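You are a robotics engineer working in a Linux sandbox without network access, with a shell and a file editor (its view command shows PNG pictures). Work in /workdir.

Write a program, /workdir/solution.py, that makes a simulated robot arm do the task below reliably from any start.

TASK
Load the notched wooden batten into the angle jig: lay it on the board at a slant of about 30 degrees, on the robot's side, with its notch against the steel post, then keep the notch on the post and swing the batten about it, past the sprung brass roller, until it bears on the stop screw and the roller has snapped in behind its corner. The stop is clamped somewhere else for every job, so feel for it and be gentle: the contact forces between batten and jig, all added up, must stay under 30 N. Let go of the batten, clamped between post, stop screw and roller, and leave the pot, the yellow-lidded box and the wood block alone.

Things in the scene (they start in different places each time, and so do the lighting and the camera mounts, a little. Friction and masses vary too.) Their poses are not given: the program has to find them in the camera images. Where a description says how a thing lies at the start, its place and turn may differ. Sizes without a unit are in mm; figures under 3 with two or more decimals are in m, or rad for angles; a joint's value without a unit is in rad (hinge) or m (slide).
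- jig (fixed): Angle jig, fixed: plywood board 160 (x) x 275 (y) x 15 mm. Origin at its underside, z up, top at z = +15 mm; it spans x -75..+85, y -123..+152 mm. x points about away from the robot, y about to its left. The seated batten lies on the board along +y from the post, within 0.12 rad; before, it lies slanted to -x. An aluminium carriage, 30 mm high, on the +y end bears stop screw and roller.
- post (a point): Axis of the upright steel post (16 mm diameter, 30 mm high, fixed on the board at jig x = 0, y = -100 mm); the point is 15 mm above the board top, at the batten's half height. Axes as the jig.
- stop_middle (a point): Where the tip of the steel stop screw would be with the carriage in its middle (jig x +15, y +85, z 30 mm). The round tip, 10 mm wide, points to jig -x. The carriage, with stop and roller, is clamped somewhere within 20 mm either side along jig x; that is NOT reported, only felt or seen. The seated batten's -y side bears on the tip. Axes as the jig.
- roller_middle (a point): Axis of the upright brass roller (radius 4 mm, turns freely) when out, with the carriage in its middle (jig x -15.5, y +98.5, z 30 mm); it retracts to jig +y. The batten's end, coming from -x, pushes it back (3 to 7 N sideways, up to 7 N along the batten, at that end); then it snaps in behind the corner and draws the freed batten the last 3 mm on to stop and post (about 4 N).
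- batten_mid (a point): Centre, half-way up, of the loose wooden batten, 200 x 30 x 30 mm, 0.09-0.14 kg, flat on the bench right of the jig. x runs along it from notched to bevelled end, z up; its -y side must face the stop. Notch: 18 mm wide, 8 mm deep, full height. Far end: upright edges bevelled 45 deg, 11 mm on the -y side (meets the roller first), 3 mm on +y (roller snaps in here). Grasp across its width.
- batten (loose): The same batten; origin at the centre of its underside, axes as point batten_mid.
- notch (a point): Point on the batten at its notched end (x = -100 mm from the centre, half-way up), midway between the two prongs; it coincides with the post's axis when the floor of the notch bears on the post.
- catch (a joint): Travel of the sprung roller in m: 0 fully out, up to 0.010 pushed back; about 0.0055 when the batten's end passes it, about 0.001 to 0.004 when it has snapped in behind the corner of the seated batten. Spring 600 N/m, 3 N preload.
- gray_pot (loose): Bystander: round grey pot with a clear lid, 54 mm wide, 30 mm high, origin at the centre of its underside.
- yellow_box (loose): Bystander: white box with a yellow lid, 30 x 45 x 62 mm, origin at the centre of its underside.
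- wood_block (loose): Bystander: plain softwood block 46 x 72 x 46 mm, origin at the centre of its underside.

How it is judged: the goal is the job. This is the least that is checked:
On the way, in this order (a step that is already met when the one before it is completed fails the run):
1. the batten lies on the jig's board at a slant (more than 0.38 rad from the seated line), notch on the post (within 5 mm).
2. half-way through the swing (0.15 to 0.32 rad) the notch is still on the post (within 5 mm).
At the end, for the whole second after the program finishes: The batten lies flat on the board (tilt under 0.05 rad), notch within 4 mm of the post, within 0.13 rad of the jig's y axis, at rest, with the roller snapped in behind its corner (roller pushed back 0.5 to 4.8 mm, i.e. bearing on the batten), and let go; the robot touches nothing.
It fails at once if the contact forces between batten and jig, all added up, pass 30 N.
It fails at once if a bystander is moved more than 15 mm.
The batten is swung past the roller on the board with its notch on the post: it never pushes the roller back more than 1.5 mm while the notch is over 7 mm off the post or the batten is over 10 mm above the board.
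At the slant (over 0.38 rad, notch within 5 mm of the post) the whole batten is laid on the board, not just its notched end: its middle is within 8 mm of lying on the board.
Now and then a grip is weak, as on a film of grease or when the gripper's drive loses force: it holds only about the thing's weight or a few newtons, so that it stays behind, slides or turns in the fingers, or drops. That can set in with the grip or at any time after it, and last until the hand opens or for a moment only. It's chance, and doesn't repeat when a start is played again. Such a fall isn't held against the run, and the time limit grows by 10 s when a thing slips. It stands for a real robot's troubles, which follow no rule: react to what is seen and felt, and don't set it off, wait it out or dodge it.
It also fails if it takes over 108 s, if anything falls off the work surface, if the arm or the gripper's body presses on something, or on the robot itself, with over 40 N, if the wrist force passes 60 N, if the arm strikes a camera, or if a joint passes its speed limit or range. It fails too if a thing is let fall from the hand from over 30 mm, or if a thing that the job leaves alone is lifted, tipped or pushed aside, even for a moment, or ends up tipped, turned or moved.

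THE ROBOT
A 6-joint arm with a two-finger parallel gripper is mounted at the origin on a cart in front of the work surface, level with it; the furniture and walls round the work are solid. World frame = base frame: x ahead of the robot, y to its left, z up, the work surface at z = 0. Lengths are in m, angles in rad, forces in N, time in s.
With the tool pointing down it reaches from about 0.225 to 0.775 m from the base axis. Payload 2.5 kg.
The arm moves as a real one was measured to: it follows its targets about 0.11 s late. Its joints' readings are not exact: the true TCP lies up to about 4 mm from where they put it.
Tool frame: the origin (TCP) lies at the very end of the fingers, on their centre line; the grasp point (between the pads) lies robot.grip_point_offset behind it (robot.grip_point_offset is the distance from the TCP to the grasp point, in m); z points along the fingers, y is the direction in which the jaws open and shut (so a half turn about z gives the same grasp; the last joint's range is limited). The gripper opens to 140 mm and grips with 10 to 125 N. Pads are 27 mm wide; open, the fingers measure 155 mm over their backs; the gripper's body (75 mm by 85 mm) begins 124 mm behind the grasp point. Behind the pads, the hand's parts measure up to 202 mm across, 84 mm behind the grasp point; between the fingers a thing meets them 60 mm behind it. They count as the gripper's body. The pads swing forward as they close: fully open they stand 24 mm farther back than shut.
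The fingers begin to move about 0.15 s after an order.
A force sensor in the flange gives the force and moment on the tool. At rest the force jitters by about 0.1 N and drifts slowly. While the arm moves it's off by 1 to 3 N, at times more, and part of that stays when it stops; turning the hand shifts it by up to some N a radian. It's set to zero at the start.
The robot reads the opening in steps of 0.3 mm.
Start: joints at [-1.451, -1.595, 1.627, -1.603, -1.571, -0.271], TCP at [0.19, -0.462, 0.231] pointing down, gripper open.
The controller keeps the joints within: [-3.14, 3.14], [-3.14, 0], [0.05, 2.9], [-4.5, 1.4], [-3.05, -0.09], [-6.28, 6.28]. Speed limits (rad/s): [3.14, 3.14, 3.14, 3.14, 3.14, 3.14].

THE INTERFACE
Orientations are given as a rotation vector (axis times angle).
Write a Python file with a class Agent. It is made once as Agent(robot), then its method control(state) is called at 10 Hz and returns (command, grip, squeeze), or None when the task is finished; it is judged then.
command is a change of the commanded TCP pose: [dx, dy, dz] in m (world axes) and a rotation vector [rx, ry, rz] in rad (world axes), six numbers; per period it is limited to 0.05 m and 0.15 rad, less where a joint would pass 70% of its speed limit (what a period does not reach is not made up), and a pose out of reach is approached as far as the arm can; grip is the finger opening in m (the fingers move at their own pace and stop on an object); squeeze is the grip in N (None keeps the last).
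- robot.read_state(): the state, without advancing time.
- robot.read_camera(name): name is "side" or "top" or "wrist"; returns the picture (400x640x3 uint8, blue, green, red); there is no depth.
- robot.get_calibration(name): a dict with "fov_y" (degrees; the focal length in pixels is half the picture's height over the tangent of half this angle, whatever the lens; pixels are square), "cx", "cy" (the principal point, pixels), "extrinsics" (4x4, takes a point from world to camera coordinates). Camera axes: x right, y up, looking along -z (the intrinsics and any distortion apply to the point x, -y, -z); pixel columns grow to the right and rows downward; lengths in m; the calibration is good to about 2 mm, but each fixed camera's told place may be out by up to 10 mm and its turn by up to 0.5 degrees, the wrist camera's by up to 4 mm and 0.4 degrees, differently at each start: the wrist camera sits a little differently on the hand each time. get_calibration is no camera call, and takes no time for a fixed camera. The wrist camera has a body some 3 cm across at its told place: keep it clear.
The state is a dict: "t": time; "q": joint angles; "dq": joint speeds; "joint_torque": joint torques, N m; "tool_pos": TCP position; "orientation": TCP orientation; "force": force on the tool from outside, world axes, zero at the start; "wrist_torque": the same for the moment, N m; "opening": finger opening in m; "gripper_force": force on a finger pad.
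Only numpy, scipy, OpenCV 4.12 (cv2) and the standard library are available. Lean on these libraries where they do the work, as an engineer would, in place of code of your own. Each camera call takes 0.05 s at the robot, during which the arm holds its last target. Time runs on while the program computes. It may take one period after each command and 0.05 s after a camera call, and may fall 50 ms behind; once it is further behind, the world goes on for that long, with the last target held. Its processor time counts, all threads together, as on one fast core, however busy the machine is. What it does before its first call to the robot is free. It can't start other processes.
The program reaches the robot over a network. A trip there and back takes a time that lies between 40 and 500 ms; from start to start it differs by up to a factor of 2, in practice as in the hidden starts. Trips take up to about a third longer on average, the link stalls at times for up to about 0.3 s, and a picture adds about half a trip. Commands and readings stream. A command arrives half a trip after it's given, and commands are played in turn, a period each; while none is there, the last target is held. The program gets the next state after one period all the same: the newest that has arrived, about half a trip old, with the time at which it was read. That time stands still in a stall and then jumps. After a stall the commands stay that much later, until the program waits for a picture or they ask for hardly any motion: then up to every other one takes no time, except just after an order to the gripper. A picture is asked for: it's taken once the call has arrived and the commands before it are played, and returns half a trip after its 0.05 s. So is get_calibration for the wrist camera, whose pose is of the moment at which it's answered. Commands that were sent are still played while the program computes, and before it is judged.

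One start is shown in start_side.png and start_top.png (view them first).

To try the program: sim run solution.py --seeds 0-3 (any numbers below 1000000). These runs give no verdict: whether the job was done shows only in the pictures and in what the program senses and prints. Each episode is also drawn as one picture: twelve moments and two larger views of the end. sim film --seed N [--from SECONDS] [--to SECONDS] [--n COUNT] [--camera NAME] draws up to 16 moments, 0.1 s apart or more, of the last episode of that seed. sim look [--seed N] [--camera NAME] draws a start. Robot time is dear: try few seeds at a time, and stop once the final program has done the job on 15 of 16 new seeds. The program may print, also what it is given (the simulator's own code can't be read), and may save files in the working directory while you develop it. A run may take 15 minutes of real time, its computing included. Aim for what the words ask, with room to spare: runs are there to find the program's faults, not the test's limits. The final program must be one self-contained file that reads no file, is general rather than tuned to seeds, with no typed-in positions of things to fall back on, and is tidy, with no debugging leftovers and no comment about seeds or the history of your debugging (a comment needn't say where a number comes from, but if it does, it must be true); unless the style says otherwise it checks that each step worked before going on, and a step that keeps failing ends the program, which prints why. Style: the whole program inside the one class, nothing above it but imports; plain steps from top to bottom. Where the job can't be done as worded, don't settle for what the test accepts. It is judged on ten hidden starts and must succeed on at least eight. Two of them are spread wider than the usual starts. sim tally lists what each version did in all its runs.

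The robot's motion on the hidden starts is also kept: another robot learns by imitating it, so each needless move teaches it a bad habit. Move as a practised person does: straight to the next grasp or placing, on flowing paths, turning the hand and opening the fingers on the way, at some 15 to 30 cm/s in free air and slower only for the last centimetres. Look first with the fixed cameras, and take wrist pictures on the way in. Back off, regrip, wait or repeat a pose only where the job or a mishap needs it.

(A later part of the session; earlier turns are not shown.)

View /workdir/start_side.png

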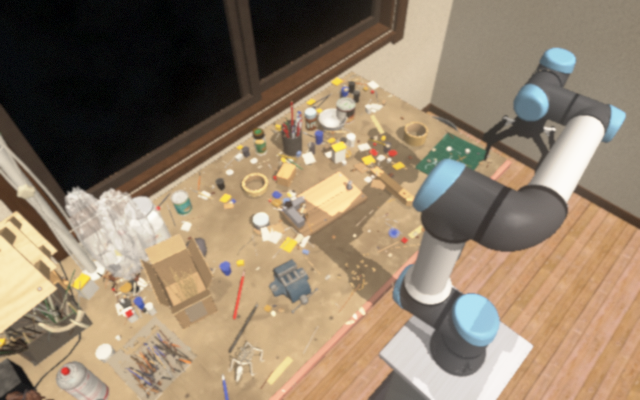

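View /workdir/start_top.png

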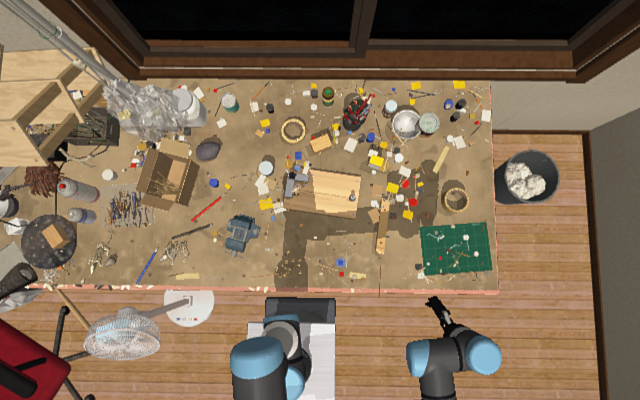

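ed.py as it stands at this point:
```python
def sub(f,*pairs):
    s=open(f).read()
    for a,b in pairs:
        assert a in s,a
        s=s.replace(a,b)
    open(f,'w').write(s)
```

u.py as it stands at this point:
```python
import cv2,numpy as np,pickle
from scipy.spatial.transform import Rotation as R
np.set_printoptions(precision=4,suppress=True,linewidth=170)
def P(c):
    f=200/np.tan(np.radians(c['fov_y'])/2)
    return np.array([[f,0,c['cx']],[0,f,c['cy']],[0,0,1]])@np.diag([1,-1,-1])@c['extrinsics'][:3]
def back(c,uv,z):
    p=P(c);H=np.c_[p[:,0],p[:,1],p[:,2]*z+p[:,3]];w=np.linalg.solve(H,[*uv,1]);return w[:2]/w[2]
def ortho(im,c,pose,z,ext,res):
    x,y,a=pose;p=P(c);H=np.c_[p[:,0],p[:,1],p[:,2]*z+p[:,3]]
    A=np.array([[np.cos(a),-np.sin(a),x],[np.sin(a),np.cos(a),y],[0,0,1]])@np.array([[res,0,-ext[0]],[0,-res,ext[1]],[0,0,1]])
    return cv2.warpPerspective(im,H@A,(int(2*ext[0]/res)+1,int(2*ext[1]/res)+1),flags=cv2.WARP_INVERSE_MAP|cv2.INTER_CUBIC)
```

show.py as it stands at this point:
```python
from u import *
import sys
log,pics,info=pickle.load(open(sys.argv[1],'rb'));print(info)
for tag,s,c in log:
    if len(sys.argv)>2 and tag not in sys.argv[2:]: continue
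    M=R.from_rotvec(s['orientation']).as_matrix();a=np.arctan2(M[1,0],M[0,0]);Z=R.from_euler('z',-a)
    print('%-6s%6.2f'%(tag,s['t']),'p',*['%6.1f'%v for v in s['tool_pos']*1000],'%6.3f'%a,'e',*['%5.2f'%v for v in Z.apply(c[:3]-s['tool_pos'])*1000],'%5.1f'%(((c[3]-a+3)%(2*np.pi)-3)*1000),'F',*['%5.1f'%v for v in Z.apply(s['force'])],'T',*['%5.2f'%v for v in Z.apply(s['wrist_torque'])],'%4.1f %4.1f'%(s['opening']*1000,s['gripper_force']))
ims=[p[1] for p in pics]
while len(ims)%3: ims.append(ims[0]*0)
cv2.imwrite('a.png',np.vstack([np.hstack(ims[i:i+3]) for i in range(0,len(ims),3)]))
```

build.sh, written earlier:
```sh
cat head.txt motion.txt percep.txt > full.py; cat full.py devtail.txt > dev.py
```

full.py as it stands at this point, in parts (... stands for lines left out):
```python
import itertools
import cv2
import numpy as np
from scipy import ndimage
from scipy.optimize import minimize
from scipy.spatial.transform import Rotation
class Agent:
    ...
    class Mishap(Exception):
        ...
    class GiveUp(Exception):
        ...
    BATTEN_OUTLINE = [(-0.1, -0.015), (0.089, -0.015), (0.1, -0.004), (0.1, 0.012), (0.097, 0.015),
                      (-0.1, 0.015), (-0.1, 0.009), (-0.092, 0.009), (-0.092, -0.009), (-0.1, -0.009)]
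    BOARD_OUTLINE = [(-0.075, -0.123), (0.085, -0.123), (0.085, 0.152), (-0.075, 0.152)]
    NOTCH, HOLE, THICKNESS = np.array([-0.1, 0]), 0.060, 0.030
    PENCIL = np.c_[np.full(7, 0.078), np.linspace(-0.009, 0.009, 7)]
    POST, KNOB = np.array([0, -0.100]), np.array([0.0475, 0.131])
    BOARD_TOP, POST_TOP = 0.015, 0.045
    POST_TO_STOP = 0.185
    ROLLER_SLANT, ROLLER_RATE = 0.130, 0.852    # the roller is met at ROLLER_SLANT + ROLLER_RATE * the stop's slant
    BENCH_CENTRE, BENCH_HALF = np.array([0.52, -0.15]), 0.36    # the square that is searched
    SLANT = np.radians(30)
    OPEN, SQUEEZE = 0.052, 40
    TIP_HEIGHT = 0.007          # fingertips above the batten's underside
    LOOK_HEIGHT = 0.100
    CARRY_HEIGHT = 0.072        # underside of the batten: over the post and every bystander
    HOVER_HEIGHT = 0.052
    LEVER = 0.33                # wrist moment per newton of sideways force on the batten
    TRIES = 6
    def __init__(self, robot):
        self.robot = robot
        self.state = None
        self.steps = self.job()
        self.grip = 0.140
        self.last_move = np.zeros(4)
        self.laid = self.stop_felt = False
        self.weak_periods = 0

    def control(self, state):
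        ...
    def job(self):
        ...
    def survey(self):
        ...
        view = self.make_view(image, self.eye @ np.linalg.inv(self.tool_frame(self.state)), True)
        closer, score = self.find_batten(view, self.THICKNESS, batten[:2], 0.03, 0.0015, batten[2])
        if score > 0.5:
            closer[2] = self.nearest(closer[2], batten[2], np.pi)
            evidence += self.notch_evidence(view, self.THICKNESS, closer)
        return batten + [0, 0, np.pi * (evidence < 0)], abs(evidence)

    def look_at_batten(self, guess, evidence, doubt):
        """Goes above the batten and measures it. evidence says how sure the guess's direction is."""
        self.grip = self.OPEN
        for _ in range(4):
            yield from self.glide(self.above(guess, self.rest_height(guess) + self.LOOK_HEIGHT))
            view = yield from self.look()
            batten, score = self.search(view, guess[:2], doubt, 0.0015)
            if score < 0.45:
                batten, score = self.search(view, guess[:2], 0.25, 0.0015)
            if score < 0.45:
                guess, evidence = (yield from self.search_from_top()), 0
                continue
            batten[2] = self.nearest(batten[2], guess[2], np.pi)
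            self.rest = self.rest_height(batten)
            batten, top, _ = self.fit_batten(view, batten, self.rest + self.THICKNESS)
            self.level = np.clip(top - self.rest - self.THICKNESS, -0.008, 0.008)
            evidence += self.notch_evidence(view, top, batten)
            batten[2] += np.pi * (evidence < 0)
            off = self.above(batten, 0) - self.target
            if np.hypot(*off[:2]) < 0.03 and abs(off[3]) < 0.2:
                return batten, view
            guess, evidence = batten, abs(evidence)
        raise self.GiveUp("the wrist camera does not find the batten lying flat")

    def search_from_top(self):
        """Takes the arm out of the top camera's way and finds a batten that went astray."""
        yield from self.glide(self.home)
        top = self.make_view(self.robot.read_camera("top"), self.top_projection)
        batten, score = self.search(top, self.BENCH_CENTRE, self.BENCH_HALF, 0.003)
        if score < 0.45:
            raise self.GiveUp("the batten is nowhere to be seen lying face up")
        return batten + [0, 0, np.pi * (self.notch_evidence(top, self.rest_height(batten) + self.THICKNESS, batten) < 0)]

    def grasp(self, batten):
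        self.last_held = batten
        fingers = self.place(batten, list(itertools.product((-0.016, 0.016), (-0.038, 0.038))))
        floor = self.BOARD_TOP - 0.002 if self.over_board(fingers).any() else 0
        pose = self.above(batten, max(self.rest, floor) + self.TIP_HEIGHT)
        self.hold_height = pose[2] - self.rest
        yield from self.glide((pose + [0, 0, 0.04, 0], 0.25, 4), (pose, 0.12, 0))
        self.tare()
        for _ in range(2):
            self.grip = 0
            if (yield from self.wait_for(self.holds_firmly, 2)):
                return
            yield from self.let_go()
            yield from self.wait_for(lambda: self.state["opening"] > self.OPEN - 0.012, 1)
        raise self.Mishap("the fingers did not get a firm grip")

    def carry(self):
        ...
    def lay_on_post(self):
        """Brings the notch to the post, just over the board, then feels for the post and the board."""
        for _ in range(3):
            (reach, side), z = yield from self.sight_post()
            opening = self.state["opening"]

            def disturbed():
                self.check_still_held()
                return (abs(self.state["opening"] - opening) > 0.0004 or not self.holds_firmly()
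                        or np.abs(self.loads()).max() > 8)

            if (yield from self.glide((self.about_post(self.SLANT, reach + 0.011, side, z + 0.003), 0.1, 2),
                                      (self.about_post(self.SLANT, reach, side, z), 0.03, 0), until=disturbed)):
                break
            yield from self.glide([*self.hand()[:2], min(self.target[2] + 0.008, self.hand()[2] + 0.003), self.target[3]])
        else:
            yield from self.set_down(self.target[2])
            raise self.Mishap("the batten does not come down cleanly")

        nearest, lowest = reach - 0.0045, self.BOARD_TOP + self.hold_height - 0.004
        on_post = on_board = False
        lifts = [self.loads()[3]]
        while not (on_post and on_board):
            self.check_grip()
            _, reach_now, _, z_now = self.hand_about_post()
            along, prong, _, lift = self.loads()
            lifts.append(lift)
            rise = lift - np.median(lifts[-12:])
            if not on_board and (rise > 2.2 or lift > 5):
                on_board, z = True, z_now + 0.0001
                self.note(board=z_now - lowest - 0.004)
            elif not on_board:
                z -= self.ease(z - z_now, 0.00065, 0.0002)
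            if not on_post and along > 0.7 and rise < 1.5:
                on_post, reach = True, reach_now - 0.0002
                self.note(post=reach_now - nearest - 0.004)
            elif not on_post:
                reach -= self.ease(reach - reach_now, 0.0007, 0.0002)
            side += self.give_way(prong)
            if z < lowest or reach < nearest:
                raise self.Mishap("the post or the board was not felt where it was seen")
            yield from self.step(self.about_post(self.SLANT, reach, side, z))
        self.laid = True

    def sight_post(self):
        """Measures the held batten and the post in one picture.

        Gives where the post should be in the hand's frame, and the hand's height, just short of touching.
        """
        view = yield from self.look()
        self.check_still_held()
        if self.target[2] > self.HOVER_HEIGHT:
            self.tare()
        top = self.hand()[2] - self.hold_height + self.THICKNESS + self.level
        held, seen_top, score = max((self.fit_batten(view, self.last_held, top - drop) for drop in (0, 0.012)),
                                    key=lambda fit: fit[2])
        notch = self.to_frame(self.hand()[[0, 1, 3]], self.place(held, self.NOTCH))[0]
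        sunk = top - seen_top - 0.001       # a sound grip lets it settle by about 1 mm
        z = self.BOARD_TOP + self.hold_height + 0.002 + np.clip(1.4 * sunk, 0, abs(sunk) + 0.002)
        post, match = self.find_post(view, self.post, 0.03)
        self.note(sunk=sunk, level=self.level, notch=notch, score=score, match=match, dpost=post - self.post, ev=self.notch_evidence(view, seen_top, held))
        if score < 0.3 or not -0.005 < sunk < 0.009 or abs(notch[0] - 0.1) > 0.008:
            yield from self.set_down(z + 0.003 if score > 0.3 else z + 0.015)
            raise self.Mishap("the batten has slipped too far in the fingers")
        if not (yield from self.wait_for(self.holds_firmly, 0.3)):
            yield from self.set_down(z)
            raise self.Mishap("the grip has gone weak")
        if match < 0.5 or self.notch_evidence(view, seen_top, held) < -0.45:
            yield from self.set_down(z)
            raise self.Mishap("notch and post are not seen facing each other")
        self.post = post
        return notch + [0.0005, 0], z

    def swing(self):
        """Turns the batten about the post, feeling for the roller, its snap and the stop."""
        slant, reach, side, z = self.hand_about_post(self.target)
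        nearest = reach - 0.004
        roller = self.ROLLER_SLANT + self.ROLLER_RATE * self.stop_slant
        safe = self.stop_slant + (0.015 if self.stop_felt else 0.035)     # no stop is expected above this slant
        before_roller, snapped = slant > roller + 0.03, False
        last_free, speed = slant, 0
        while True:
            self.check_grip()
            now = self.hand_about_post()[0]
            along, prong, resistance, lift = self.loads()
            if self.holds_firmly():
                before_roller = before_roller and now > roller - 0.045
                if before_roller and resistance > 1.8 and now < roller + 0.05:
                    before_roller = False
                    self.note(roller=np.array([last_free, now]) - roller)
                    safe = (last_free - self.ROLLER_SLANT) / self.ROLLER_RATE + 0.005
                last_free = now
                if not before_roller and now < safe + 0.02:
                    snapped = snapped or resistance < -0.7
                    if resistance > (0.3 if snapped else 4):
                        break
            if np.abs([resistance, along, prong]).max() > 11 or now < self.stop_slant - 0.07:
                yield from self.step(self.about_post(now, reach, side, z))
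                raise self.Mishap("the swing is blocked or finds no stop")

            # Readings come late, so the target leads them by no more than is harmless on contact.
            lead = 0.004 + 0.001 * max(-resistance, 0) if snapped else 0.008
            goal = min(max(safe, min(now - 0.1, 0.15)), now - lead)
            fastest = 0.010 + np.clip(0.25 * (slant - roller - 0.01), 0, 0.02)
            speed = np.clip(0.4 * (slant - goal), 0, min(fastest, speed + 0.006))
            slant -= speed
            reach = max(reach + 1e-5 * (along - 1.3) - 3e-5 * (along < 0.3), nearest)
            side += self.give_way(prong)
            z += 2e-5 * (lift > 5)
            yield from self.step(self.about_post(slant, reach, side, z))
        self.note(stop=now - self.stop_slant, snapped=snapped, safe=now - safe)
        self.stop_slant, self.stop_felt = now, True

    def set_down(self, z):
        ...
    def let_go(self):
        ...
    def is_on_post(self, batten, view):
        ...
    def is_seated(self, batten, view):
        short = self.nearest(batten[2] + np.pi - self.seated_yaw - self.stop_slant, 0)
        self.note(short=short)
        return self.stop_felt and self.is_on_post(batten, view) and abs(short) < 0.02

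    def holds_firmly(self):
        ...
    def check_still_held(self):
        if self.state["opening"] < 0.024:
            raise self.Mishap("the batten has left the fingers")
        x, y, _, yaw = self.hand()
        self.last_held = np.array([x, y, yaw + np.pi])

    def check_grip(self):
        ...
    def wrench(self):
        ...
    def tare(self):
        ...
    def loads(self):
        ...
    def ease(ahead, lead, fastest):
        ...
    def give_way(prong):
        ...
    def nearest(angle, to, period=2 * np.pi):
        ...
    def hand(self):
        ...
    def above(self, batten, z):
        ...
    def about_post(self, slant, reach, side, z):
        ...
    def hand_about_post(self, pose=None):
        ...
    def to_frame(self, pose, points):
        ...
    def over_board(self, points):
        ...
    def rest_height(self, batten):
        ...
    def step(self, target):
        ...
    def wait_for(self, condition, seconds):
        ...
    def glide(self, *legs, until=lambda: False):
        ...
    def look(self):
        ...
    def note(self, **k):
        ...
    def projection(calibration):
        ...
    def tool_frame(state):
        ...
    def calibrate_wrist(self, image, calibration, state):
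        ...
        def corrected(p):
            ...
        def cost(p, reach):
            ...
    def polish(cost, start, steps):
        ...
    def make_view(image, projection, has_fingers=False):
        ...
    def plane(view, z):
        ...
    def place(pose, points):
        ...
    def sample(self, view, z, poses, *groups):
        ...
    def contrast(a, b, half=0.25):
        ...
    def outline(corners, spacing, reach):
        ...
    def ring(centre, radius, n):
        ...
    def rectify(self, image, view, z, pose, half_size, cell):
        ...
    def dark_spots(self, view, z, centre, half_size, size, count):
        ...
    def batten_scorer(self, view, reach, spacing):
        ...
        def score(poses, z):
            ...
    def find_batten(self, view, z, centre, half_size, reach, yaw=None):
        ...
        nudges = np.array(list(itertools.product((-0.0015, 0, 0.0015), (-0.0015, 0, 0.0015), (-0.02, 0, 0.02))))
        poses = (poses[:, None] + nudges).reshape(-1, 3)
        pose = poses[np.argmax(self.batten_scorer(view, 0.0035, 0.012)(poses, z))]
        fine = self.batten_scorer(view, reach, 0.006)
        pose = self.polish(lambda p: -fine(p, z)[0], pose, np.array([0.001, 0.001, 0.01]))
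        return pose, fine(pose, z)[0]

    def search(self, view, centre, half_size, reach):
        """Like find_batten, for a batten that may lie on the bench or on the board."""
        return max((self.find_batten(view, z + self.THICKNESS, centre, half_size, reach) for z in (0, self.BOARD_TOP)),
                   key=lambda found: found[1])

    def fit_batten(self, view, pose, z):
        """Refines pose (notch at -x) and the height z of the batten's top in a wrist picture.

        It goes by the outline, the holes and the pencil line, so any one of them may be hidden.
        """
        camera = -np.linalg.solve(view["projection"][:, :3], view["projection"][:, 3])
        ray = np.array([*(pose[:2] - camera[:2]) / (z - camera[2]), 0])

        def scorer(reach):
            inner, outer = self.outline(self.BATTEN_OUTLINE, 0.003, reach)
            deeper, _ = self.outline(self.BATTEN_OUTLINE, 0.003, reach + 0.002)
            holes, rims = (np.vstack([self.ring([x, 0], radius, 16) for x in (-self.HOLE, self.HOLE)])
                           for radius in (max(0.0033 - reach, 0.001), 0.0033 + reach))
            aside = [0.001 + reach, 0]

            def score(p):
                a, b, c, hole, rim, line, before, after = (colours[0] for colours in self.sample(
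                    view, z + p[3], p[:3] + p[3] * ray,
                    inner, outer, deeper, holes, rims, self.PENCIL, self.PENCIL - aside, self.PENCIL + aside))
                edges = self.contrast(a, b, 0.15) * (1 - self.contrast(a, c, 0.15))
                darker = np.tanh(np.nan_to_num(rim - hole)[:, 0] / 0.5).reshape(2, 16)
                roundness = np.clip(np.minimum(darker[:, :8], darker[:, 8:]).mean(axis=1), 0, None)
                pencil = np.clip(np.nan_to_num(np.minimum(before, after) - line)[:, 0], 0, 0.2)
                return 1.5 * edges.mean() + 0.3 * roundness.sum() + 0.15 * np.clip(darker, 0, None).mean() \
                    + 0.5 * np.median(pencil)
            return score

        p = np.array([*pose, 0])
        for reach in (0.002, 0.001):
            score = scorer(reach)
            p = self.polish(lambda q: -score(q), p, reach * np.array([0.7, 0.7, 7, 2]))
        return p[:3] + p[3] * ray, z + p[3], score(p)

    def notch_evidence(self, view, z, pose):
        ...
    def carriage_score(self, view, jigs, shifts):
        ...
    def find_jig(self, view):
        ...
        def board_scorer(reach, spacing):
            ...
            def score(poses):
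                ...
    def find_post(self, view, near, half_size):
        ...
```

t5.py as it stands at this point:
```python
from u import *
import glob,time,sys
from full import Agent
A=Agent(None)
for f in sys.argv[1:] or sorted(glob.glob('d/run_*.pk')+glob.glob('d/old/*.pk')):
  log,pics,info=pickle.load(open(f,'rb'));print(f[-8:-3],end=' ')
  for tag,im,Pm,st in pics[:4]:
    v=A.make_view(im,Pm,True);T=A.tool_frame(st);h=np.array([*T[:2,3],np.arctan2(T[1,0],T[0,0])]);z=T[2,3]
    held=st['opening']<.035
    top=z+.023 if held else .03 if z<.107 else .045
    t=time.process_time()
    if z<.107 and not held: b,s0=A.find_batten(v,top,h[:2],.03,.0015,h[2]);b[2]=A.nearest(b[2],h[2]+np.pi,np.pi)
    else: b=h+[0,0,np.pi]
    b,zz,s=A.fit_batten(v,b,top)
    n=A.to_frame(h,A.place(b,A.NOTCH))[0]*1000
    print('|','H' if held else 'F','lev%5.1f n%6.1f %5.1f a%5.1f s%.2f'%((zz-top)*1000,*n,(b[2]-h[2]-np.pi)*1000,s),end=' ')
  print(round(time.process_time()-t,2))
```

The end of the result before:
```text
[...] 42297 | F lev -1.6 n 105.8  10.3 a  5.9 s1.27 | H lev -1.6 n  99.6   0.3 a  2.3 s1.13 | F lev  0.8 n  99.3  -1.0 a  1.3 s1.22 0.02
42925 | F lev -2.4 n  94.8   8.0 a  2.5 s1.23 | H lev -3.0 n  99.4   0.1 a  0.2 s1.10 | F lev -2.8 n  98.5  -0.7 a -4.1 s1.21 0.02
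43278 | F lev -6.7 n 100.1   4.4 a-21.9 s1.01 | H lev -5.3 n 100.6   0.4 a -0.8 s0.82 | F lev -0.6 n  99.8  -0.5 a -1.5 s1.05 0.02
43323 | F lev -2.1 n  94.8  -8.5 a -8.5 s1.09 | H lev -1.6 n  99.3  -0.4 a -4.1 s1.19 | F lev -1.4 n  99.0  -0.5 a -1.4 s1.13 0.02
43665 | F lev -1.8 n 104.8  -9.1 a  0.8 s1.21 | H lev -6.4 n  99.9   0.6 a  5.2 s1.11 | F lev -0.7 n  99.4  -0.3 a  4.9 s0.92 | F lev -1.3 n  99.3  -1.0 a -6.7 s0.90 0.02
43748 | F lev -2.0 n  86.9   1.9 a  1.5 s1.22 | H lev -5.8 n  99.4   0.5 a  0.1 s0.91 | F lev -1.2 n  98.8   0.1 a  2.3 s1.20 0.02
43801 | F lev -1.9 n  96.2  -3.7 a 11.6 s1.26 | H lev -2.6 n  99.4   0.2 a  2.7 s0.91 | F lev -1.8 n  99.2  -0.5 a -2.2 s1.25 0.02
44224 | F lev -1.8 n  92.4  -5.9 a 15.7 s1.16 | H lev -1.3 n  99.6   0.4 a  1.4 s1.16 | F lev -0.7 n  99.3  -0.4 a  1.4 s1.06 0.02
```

```bash
cd /workdir; python3 - <<'E'
from ed import sub
s=open('motion.txt').read()
a=s.index("    def look_at_batten");b=s.index("    def grasp")
s=s[:a]+'''    def look_at_batten(self, guess, evidence, doubt):
        """Goes above the batten and measures it. evidence says how sure the guess's direction is."""
        self.grip = self.OPEN
        for _ in range(4):
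            yield from self.glide(self.above(guess, self.rest_height(guess) + self.LOOK_HEIGHT))
            view = yield from self.look()
            batten, top, score = self.measure_batten(view, guess, doubt)
            if score < 0.72:
                batten, top, score = self.measure_batten(view, guess, 0.25)
            if score < 0.72:
                guess, evidence = (yield from self.search_from_top()), 0
                continue
            self.note(look=score / 1000, off=batten - guess)
            self.rest = self.rest_height(batten)
            self.level = np.clip(top - self.rest - self.THICKNESS, -0.003, 0.004)
            evidence += self.notch_evidence(view, top, batten)
            batten[2] += np.pi * (evidence < 0)
            off = self.above(batten, 0) - self.target
            if np.hypot(*off[:2]) < 0.03 and abs(off[3]) < 0.2:
                return batten, view
            guess, evidence = batten, abs(evidence)
        raise self.GiveUp("the wrist camera does not find the batten lying face up")

    def search_from_top(self):
        """Takes the arm out of the top camera's way and finds a batten that went astray."""
        yield from self.glide(self.home)
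        top = self.make_view(self.robot.read_camera("top"), self.top_projection)
        batten, score = self.find_batten(top, self.THICKNESS, self.BENCH_CENTRE, self.BENCH_HALF, 0.003)
        if score < 0.35:
            raise self.GiveUp("the batten is nowhere to be seen lying face up")
        return batten + [0, 0, np.pi * (self.notch_evidence(top, self.THICKNESS, batten) < 0)]

'''+s[b:]
open('motion.txt','w').write(s)
s=open('percep.txt').read()
a=s.index("    def search(");b=s.index("    def fit_batten")
s=s[:a]+'''    def measure_batten(self, view, guess, doubt):
        """Best fit to a lying batten: at the guess itself, or within doubt of it on bench or board."""
        found = [self.find_batten(view, z + self.THICKNESS, guess[:2], doubt, 0.0015)[0] for z in (0, self.BOARD_TOP)]
        poses = [guess] + [np.array([*p[:2], self.nearest(p[2], guess[2], np.pi)]) for p in found if p is not None]
        return max((self.fit_batten(view, p, self.rest_height(p) + self.THICKNESS) for p in poses), key=lambda fit: fit[2])

'''+s[b:]
open('percep.txt','w').write(s)
sub('motion.txt',
("        self.laid = self.stop_felt = False\n","        self.laid = self.stop_felt = self.snapped = False\n"),
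("""            if (yield from self.wait_for(self.holds_firmly, 2)):
                return
""","""            if (yield from self.wait_for(self.holds_firmly, 2)):
                self.faltered = False
                return
"""),
("""            raise self.Mishap("the batten has left the fingers")
""","""            raise self.Mishap("the batten has left the fingers")
        self.faltered |= not 0.7 < self.state["gripper_force"] / self.SQUEEZE < 1.12
"""),
("""        sunk = top - seen_top - 0.001       # a sound grip lets it settle by about 1 mm
        z = self.BOARD_TOP + self.hold_height + 0.002 + np.clip(1.4 * sunk, 0, abs(sunk) + 0.002)
""","""        sunk = top - seen_top - 0.0005
        allowance = max(sunk + 0.0015, 0.005) if self.faltered else 1.3 * max(sunk - 0.0005, 0)
        z = self.BOARD_TOP + self.hold_height + 0.002 + allowance
"""),
("""        if score < 0.3 or not -0.005 < sunk < 0.009 or abs(notch[0] - 0.1) > 0.008:
            yield from self.set_down(z + 0.003 if score > 0.3 else z + 0.015)
""","""        if score < 0.5 or not -0.006 < sunk < 0.010 or abs(notch[0] - 0.1) > 0.008:
            yield from self.set_down(z + (0.003 if score > 0.5 else 0.015))
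"""),
("notch + [0.0005, 0]","notch + [0.0003, 0]"),("reach - 0.0045","reach - 0.0043"),
("self.ease(z - z_now, 0.00065, 0.0002)","self.ease(z - z_now, 0.0006, 0.00012)"),
("if not on_post and along > 0.7 and rise < 1.5:","if not on_post and along > 0.7:"),
("resistance > 1.8 and now","resistance > 2.2 and now"),
("        self.stop_slant, self.stop_felt = now, True\n","        self.stop_slant, self.stop_felt, self.snapped = now, True, snapped\n"),
("abs(short) < 0.02","abs(short) < (0.05 if self.snapped else 0.02)"),
("if self.target[2] > self.HOVER_HEIGHT:","if self.target[2] > self.HOVER_HEIGHT + self.hold_height - 0.005:"),
)
E
sh build.sh; cat > t7.py <<'E'
from u import *
import glob
from full import Agent
A=Agent(None);out=[]
for f in sorted(glob.glob('d/run_*.pk')+glob.glob('d/old/*.pk')):
  log,pics,info=pickle.load(open(f,'rb'));A.jig=info['jig'];r=[]
  for tag,im,Pm,st in (pics[0],pics[-1]):
    v=A.make_view(im,Pm,True);T=A.tool_frame(st);h=np.array([*T[:2,3],np.arctan2(T[1,0],T[0,0])+np.pi])
    for d in (.12,.25):
      g=h+[.04,.05,.7];b,z,s=A.measure_batten(v,g,d);r.append('%.2f/%2.0f'%(s,np.hypot(*(b-h)[:2])*1000))
    for y in (-.17,.17):
      g=np.array([*A.place(h,[-.06,y])[0],h[2]]);r.append('(%.2f)'%A.measure_batten(v,g,.1)[2])
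  print(*r)
E
python3 t7.py
```

```text
1.19/ 5 1.19/ 5 (0.37) (0.48) 1.15/ 0 1.15/ 0 (0.45) (0.39)
1.32/ 6 1.32/ 6 (0.56) (0.39) 1.26/ 0 1.26/ 0 (0.48) (0.46)
1.23/11 1.23/11 (0.54) (0.52) 1.17/ 1 1.17/ 1 (0.48) (0.39)
1.34/ 6 1.34/ 6 (0.49) (0.41) 1.24/ 1 1.24/ 1 (0.67) (0.70)
1.31/ 3 1.31/ 3 (0.51) (0.50) 1.27/ 1 1.27/ 1 (0.46) (0.52)
1.23/10 1.23/10 (0.43) (0.46) 1.19/ 1 1.19/ 1 (0.48) (0.55)
1.27/11 1.27/11 (0.43) (0.55) 1.22/ 1 1.22/ 1 (0.42) (0.48)
1.23/ 9 1.23/ 9 (0.51) (0.50) 1.21/ 2 1.21/ 2 (0.50) (0.42)
1.01/ 7 1.01/ 7 (0.43) (0.50) 1.05/ 0 1.05/ 0 (0.43) (0.42)
1.09/ 9 1.09/ 9 (0.43) (0.52) 1.13/ 1 1.13/ 1 (0.53) (0.35)
1.21/10 1.21/10 (0.44) (0.46) 0.90/ 1 0.90/ 1 (0.44) (0.43)
1.22/13 1.22/13 (0.37) (0.37) 1.20/ 1 1.20/ 1 (0.45) (0.47)
1.25/ 6 1.25/ 6 (0.55) (0.42) 1.25/ 1 1.25/ 1 (0.37) (0.51)
1.16/11 1.16/11 (0.49) (0.45) 1.06/ 1 1.06/ 1 (0.38) (0.43)
```

```bash
cd /workdir; python3 - <<'E'
from ed import sub
sub('motion.txt',("""            if score < 0.72:
                batten, top, score = self.measure_batten(view, guess, 0.25)
            if score < 0.72:
""","""            enough = 0.6 if np.hypot(*(batten - guess)[:2]) < 0.025 and abs(batten[2] - guess[2]) < 0.1 else 0.78
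            if score < enough:
                batten, top, score = self.measure_batten(view, guess, 0.25)
                enough = 0.78
            if score < enough:
"""))
E
sh build.sh
cat dev.py - > devB.py <<'E'
Dev = Agent
class Agent(Dev):
    def check_grip(self):
        Dev.check_grip(self)
        if not hasattr(self, 'marks'): self.marks = [0.30, 0.115, 0.05]
        if self.laid and self.marks and self.hand_about_post()[0] - self.stop_slant < self.marks[0] + 0.03:
            self.marks.pop(0); raise self.Mishap('injected')
E
cat dev.py - > devA.py <<'E'
Dev = Agent
class Agent(Dev):
    def control(self, state):
        out = Dev.control(self, state)
        n = sum(l[0] == 'carry' for l in self.log)
        if out is not None and self.log[-1][0] == 'carry' and 13 <= n < 16: return out[0], 0.04, out[2]
        return out
E
mv d/run_* d/old; sim run devB.py --seeds 18-19 | grep -v -e drawn -e printed;  sim run devA.py --seeds 20-22 | grep -v -e printed
```

```text
seed 18: ran (37.63 s, 1.24 s of it while the program computed)
  peaks (forces smoothed over 0.04 s; joint_speed as a share of its limit): {'wrist_N': 14.53, 'joint_speed': 0.52}
    run_44209.pk
      3.9 {'look': 1.16, 'off': [-1.94, -10.47, 4.39]}
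      8.9 {'sunk': 3.63, 'level': -2.38, 'notch': [99.72, 0.4], 'score': 1.15, 'match': 0.88, 'dpost': [-0.11, 2.4], 'ev': 0.95}
      10.6 {'post': 0.71}
      12.9 {'board': 4.67}
    14.7 s: injected
      16.7 {'look': 1.26, 'off': [3.88, 0.04, -39.93]}
      16.7 {'short': 258.03}
      16.7 {'gap': [-0.31, 0.05], 'match': 0.91}
    19.0 s: the grip has gone weak
      20.8 {'look': 1.26, 'off': [5.67, -0.54, -58.99]}
      20.8 {'short': 169.91}
      20.8 {'gap': [-0.15, -0.24], 'match': 0.91}
    23.2 s: injected
      25.0 {'look': 1.26, 'off': [3.21, -0.4, -32.72]}
      25.0 {'short': 103.39}
      25.0 {'gap': [-0.25, -0.7], 'match': 0.91}
    27.3 s: injected
      29.2 {'look': 1.2, 'off': [1.38, -0.37, -12.9]}
      29.2 {'short': 63.92}
      29.2 {'gap': [-0.13, -0.56], 'match': 0.9}
      34.2 {'stop': 9.54, 'snapped': 1.0, 'safe': -25.46}
      36.0 {'look': 1.2, 'off': [-0.15, 0.06, 2.93]}
      36.0 {'short': 2.93}
      36.0 {'gap': [-0.07, -0.52], 'match': 0.9}
    The batten is clamped between post, stop screw and roller.
    look_a 2.4 grasp 1.6 carry 2.8 lay_on 4.1 swing 1.7 let_go 0.6 look_a 0.9 grasp 1.6 swing 0.6 let_go 0.5 look_a 0.9 grasp 1.5 swing 0.7 let_go 0.5 look_a 0.9 grasp 1.5 swing 0.7 let_go 0.5 look_a 0.9 grasp 1.6 swing 3.3 let_go 0.5 look_a 0.9  0.1
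    weak [(8.2, 'carry', 10), (18.6, 'swing', 5), (18.7, 'swing', 3)] 5
    Fz max 8.2
seed 19: ran (29.59 s, 1.02 s of it while the program computed)
  peaks (forces smoothed over 0.04 s; joint_speed as a share of its limit): {'wrist_N': 10.54, 'joint_speed': 0.41}
    run_44036.pk
      3.2 {'look': 1.1, 'off': [-7.97, -12.79, -9.89]}
      7.5 {'sunk': -0.03, 'level': -2.5, 'notch': [99.96, 0.15], 'score': 0.94, 'match': 0.89, 'dpost': [0.85, 1.47], 'ev': 0.01}
      9.1 {'post': 0.8}
      9.9 {'board': 1.13}
    11.0 s: injected
      12.7 {'look': 1.22, 'off': [7.22, 1.24, -80.33]}
      12.7 {'short': 243.63}
      12.7 {'gap': [-0.79, -0.41], 'match': 0.9}
    15.3 s: injected
      17.4 {'look': 1.2, 'off': [0.7, 0.38, 1.66]}
      17.4 {'short': 144.1}
      17.4 {'gap': [-1.28, 0.52], 'match': 0.9}
    20.0 s: injected
      21.6 {'look': 1.22, 'off': [1.87, -0.21, -24.64]}
      21.6 {'short': 48.33}
      21.6 {'gap': [-0.57, -0.2], 'match': 0.9}
      26.5 {'stop': -3.79, 'snapped': 1.0, 'safe': -38.79}
      28.1 {'look': 1.21, 'off': [-0.31, 0.25, 0.16]}
      28.1 {'short': 0.16}
      28.1 {'gap': [-0.75, -0.82], 'match': 0.91}
    The batten is clamped between post, stop screw and roller.
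    look_a 2.1 grasp 1.5 carry 2.3 lay_on 2.6 swing 1.0 let_go 0.4 look_a 0.9 grasp 1.5 swing 1.0 let_go 0.6 look_a 0.9 grasp 1.5 swing 1.0 let_go 0.4 look_a 0.9 grasp 1.4 swing 3.3 let_go 0.4 look_a 0.9  0.1
    weak [] 0
    Fz max 7.7
2 run
seed 20: ran (24.94 s, 0.86 s of it while the program computed)
  peaks (forces smoothed over 0.04 s; joint_speed as a share of its limit): {'wrist_N': 7.24, 'joint_speed': 0.53}
    run_43125.pk
      2.8 {'look': 1.35, 'off': [1.3, 12.51, -0.34]}
    4.9 s: the batten has left the fingers
      5.8 {'look': 1.34, 'off': [-0.37, 0.3, -0.93]}
      5.8 {'short': 1973.53}
    8.9 s: the batten has left the fingers
      10.6 {'look': 1.31, 'off': [-8.45, -6.72, 157.54]}
      10.6 {'short': 1864.63}
      14.7 {'sunk': -0.39, 'level': -0.84, 'notch': [100.88, -0.13], 'score': 1.21, 'match': 0.91, 'dpost': [1.67, 0.56], 'ev': 0.35}
      17.0 {'post': -0.12}
      17.5 {'board': 0.61}
      19.6 {'roller': [13.75, 2.66]}
      21.8 {'stop': 11.04, 'snapped': 1.0, 'safe': -10.1}
      23.4 {'look': 1.19, 'off': [-0.26, 0.02, -1.14]}
      23.4 {'short': -1.14}
      23.4 {'gap': [-0.47, -0.8], 'match': 0.92}
    The batten is clamped between post, stop screw and roller.
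    look_a 1.8 grasp 1.4 carry 0.6 let_go 0.2 look_a 0.5 grasp 1.5 carry 1.4 let_go 0.2 look_a 1.1 grasp 1.4 carry 2.1 lay_on 3.0 swing 4.2 let_go 0.4 look_a 0.9  0.1
    weak [(4.6, 'carry', 9), (4.7, 'carry', 7), (4.8, 'carry', 6)] 7
    Fz max 6.4
seed 21: ran (28.3 s, 0.9 s of it while the program computed)
  peaks (forces smoothed over 0.04 s; joint_speed as a share of its limit): {'wrist_N': 8.97, 'joint_speed': 0.51}
    run_42950.pk
      3.6 {'look': 1.18, 'off': [-9.78, -9.2, 2.52]}
    7.2 s: the batten has left the fingers
      8.9 {'look': 0.86, 'off': [-1.6, -24.97, 353.75]}
      10.4 {'look': 1.3, 'off': [0.02, -0.23, -1.85]}
      10.4 {'short': 2180.64}
      15.0 {'sunk': 1.42, 'level': -1.9, 'notch': [99.97, 0.29], 'score': 1.02, 'match': 0.76, 'dpost': [0.5, -0.23], 'ev': 0.48}
      16.7 {'post': 0.75}
      19.0 {'board': 0.67}
      21.3 {'roller': [23.44, 5.74]}
      25.0 {'stop': 3.34, 'snapped': 1.0, 'safe': -29.17}
      26.7 {'look': 1.25, 'off': [-0.96, 0.43, 0.35]}
      26.7 {'short': 0.35}
      26.7 {'gap': [-0.57, -1.37], 'match': 0.81}
    The batten is clamped between post, stop screw and roller.
    look_a 2.4 grasp 1.5 carry 2.0 let_go 0.2 look_a 1.9 grasp 1.5 carry 2.4 lay_on 4.1 swing 5.9 let_go 0.5 look_a 0.9  0.1
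    weak [(6.8, 'carry', 0), (6.9, 'carry', 0), (7.0, 'carry', 0)] 4
    Fz max 7.7
seed 22: ran (24.8 s, 0.65 s of it while the program computed)
  peaks (forces smoothed over 0.04 s; joint_speed as a share of its limit): {'wrist_N': 6.81, 'joint_speed': 0.55}
    run_43544.pk
      3.4 {'look': 1.28, 'off': [3.37, 2.71, 13.47]}
    7.1 s: the batten has left the fingers
      8.9 {'look': 1.23, 'off': [-26.58, -8.42, -26.7]}
      8.9 {'short': -935.84}
      13.3 {'sunk': -0.14, 'level': 3.05, 'notch': [100.13, -0.52], 'score': 0.9, 'match': 0.85, 'dpost': [-1.54, 1.2], 'ev': 0.16}
      14.8 {'board': 3.21}
      15.8 {'post': -0.61}
      17.8 {'roller': [26.83, 15.59]}
      21.5 {'stop': 9.18, 'snapped': 1.0, 'safe': -27.31}
      23.2 {'look': 1.13, 'off': [-0.71, -0.47, 1.23]}
      23.2 {'short': 1.23}
      23.2 {'gap': [0.99, -0.35], 'match': 0.88}
    The batten is clamped between post, stop screw and roller.
    look_a 2.4 grasp 1.5 carry 2.1 let_go 0.2 look_a 1.2 grasp 1.6 carry 2.2 lay_on 2.6 swing 5.6 let_go 0.4 look_a 0.9  0.1
    weak [(6.7, 'carry', 1), (6.8, 'carry', 0), (6.9, 'carry', 0)] 4
    Fz max 6.4
seed 20 drawn, picture: /workdir/pics/film_52_20.png
seed 21 drawn, picture: /workdir/pics/film_52_21.png
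seed 22 drawn, picture: /workdir/pics/film_52_22.png
3 run
```

```bash
cd /workdir; python3 show.py d/run_43544.pk lay_on swing | cut -c1-140 | sed -n '8,50p'
```

View /workdir/a.png

View /workdir/pics/film_52_22.png

```text
lay_on 13.89 p  570.0  -97.3   53.4 -0.988 e  3.41 -0.10 -23.33  -0.0 F  -0.2  -0.1   0.0 T -0.01 -0.01  0.00 28.5 39.5
lay_on 13.98 p  570.3  -97.9   48.1 -0.988 e  3.21 -0.06 -20.78  -0.0 F   0.7   0.0  -0.4 T -0.01 -0.00 -0.02 28.5 39.5
lay_on 14.08 p  570.9  -98.8   41.2 -0.988 e  3.09 -0.04 -14.44  -0.0 F   0.4  -0.3  -1.3 T -0.01 -0.01 -0.02 28.5 39.5
lay_on 14.20 p  571.4  -99.7   33.5 -0.988 e  3.93  0.03 -7.28   0.0 F   0.3  -0.7  -0.1 T  0.01 -0.04 -0.00 28.5 39.5
lay_on 14.30 p  571.8 -100.3   29.2 -0.988 e  5.82  0.05 -3.68   0.0 F  -0.6  -0.6   2.7 T -0.11 -0.07 -0.06 28.5 39.6
lay_on 14.38 p  572.4 -100.9   27.8 -0.988 e  7.64 -0.14 -2.97  -0.1 F  -0.8  -1.1   4.4 T -0.04 -0.06 -0.04 28.1 38.8
lay_on 14.48 p  573.2 -102.0   27.1 -0.988 e  8.22 -0.22 -2.81  -0.1 F  -1.5  -0.6   5.3 T -0.08 -0.03 -0.04 28.1 39.1
lay_on 14.60 p  574.6 -104.0   26.4 -0.988 e  6.57 -0.27 -2.39  -0.2 F  -1.4   0.1   5.9 T -0.07 -0.06 -0.02 28.1 39.2
lay_on 14.66 p  575.4 -105.3   26.0 -0.988 e  5.19 -0.28 -2.03  -0.1 F  -1.5  -0.0   5.3 T -0.06 -0.04 -0.03 28.1 39.2
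lay_on 14.79 p  577.1 -107.8   25.2 -0.988 e  2.14 -0.26  0.10  -0.1 F  -1.9  -1.1   5.8 T -0.08 -0.06 -0.05 28.1 39.3
lay_on 14.79 p  577.1 -107.8   25.2 -0.988 e  2.14 -0.26  0.10  -0.1 F  -1.9  -1.1   5.8 T -0.08 -0.06 -0.05 28.1 39.3
lay_on 14.99 p  578.2 -109.8   24.5 -0.988 e  0.15 -0.11  0.80   0.1 F  -2.0  -2.1   6.4 T -0.54  0.16 -0.19 28.1 39.4
lay_on 15.11 p  578.2 -109.9   24.6 -0.988 e  0.18 -0.09  0.74   0.1 F  -2.0  -1.8   5.9 T -0.50  0.05 -0.16 28.1 39.4
lay_on 15.18 p  578.2 -110.0   25.1 -0.988 e  0.34 -0.05  0.22   0.1 F   0.8  -0.6   2.9 T -0.36 -0.32 -0.11 28.1 39.0
lay_on 15.31 p  578.2 -110.0   25.4 -0.988 e  0.47 -0.01 -0.14   0.1 F   1.1  -0.8   1.1 T -0.20 -0.38 -0.06 28.1 39.0
lay_on 15.39 p  578.2 -110.1   25.4 -0.988 e  0.53 -0.00 -0.14   0.1 F  -0.3  -0.6   1.7 T -0.20 -0.05 -0.07 28.1 39.0
lay_on 15.49 p  578.3 -110.2   25.4 -0.988 e  0.48  0.01 -0.11   0.1 F  -0.4  -0.7   1.8 T -0.27  0.06 -0.10 28.1 39.0
lay_on 15.60 p  578.4 -110.4   25.4 -0.988 e  0.47  0.03 -0.11   0.1 F  -0.9  -1.4   2.1 T -0.31  0.08 -0.11 28.1 39.0
lay_on 15.70 p  578.5 -110.5   25.4 -0.988 e  0.48  0.04 -0.11   0.1 F  -0.9  -1.5   1.9 T -0.33  0.11 -0.12 28.1 39.1
lay_on 15.79 p  578.5 -110.6   25.4 -0.988 e  0.20  0.03 -0.09   0.1 F  -1.2  -1.5   2.2 T -0.34  0.27 -0.13 28.1 39.1
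swing  15.90 p  578.5 -110.6   25.4 -0.988 e  0.13  0.62 -0.07  -6.0 F  -1.8  -1.6   2.7 T -0.37  0.52 -0.13 28.1 39.1
swing  16.00 p  578.6 -110.7   25.4 -0.988 e  0.09  1.80 -0.05 -18.0 F  -2.7  -1.8   2.8 T -0.41  0.74 -0.15 28.1 39.1
swing  16.06 p  578.6 -110.6   25.3 -0.988 e  0.14  3.58 -0.04 -36.0 F  -3.0  -1.6   2.9 T -0.41  0.73 -0.15 28.1 39.1
swing  16.16 p  578.7 -110.5   25.4 -0.989 e  0.33  5.82 -0.06 -59.0 F  -2.2  -1.7   2.4 T -0.31  0.55 -0.11 28.1 39.1
swing  16.29 p  579.4 -110.1   25.4 -0.998 e  0.45  7.96 -0.07 -80.1 F  -1.8  -1.5   1.9 T -0.31  0.41 -0.08 28.1 39.1
swing  16.41 p  580.7 -109.2   25.4 -1.014 e  0.58  9.36 -0.06 -93.8 F  -2.6  -1.0   1.8 T -0.35  0.44 -0.07 28.1 39.1
swing  16.49 p  582.1 -108.4   25.4 -1.031 e  0.72 10.68 -0.06 -107.2 F  -2.5  -2.2   2.2 T -0.35  0.42 -0.08 28.1 39.1
swing  16.60 p  584.5 -107.0   25.4 -1.059 e  0.73 10.89 -0.07 -109.5 F  -2.5  -1.6   2.8 T -0.30  0.37 -0.09 28.1 39.1
swing  16.70 p  587.0 -105.7   25.4 -1.086 e  0.75 11.13 -0.07 -112.1 F  -2.3  -1.4   2.4 T -0.29  0.31 -0.09 28.1 39.1
swing  16.79 p  589.4 -104.5   25.4 -1.113 e  0.77 11.43 -0.08 -115.2 F  -2.7  -1.0   2.3 T -0.29  0.30 -0.06 28.1 39.1
swing  16.90 p  592.3 -103.2   25.4 -1.145 e  0.73 11.18 -0.08 -112.9 F  -2.1  -0.7   0.7 T -0.26  0.26 -0.04 28.1 39.1
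swing  17.01 p  595.3 -101.9   25.4 -1.178 e  0.70 10.92 -0.09 -110.4 F  -0.9  -2.6   1.6 T -0.26  0.20 -0.09 28.1 39.1
swing  17.10 p  597.8 -101.0   25.4 -1.205 e  0.71 11.11 -0.09 -112.4 F  -0.7  -1.0   2.2 T -0.22  0.16 -0.05 28.1 39.1
swing  17.20 p  600.7 -100.0   25.4 -1.235 e  0.57  9.88 -0.10 -100.0 F  -0.7  -1.2   2.0 T -0.23  0.11 -0.07 28.1 39.1
swing  17.29 p  603.3  -99.1   25.4 -1.263 e  0.40  8.25 -0.11 -83.5 F  -0.5  -1.6   1.4 T -0.22  0.09 -0.06 28.1 39.1
swing  17.40 p  606.3  -98.2   25.4 -1.295 e  0.29  6.55 -0.11 -66.4 F  -1.2  -1.4   0.6 T -0.21  0.06 -0.06 28.1 39.1
swing  17.49 p  608.6  -97.6   25.4 -1.318 e  0.25  5.36 -0.11 -54.7 F  -1.0  -1.3   1.2 T -0.19  0.04 -0.04 28.1 39.1
swing  17.58 p  610.1  -97.3   25.4 -1.334 e  0.26  4.75 -0.11 -48.7 F  -0.8  -1.0   1.5 T -0.18  0.00 -0.05 28.1 39.1
swing  17.70 p  611.7  -96.9   25.4 -1.350 e  0.26  4.17 -0.11 -42.6 F  -0.7  -0.7   1.5 T -0.18  0.03 -0.04 28.1 39.1
swing  17.78 p  612.6  -96.8   25.4 -1.362 e  0.24  4.22 -0.08 -41.4 F  -0.8  -3.9   3.5 T -1.28  0.02  0.23 28.1 39.2
swing  17.88 p  613.5  -96.7   25.3 -1.373 e  0.22  4.29 -0.01 -40.0 F  -1.3  -5.3   3.2 T -1.56 -0.01  0.39 28.1 39.3
swing  17.96 p  614.2  -96.5   25.3 -1.381 e  0.25  4.62  0.03 -42.3 F  -1.7  -6.6   4.1 T -1.88  0.03  0.48 28.1 39.3
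swing  18.10 p  615.6  -96.3   25.2 -1.395 e  0.23  4.20  0.06 -38.0 F  -0.8  -4.6   1.4 T -1.24 -0.07  0.27 28.1 39.2
```

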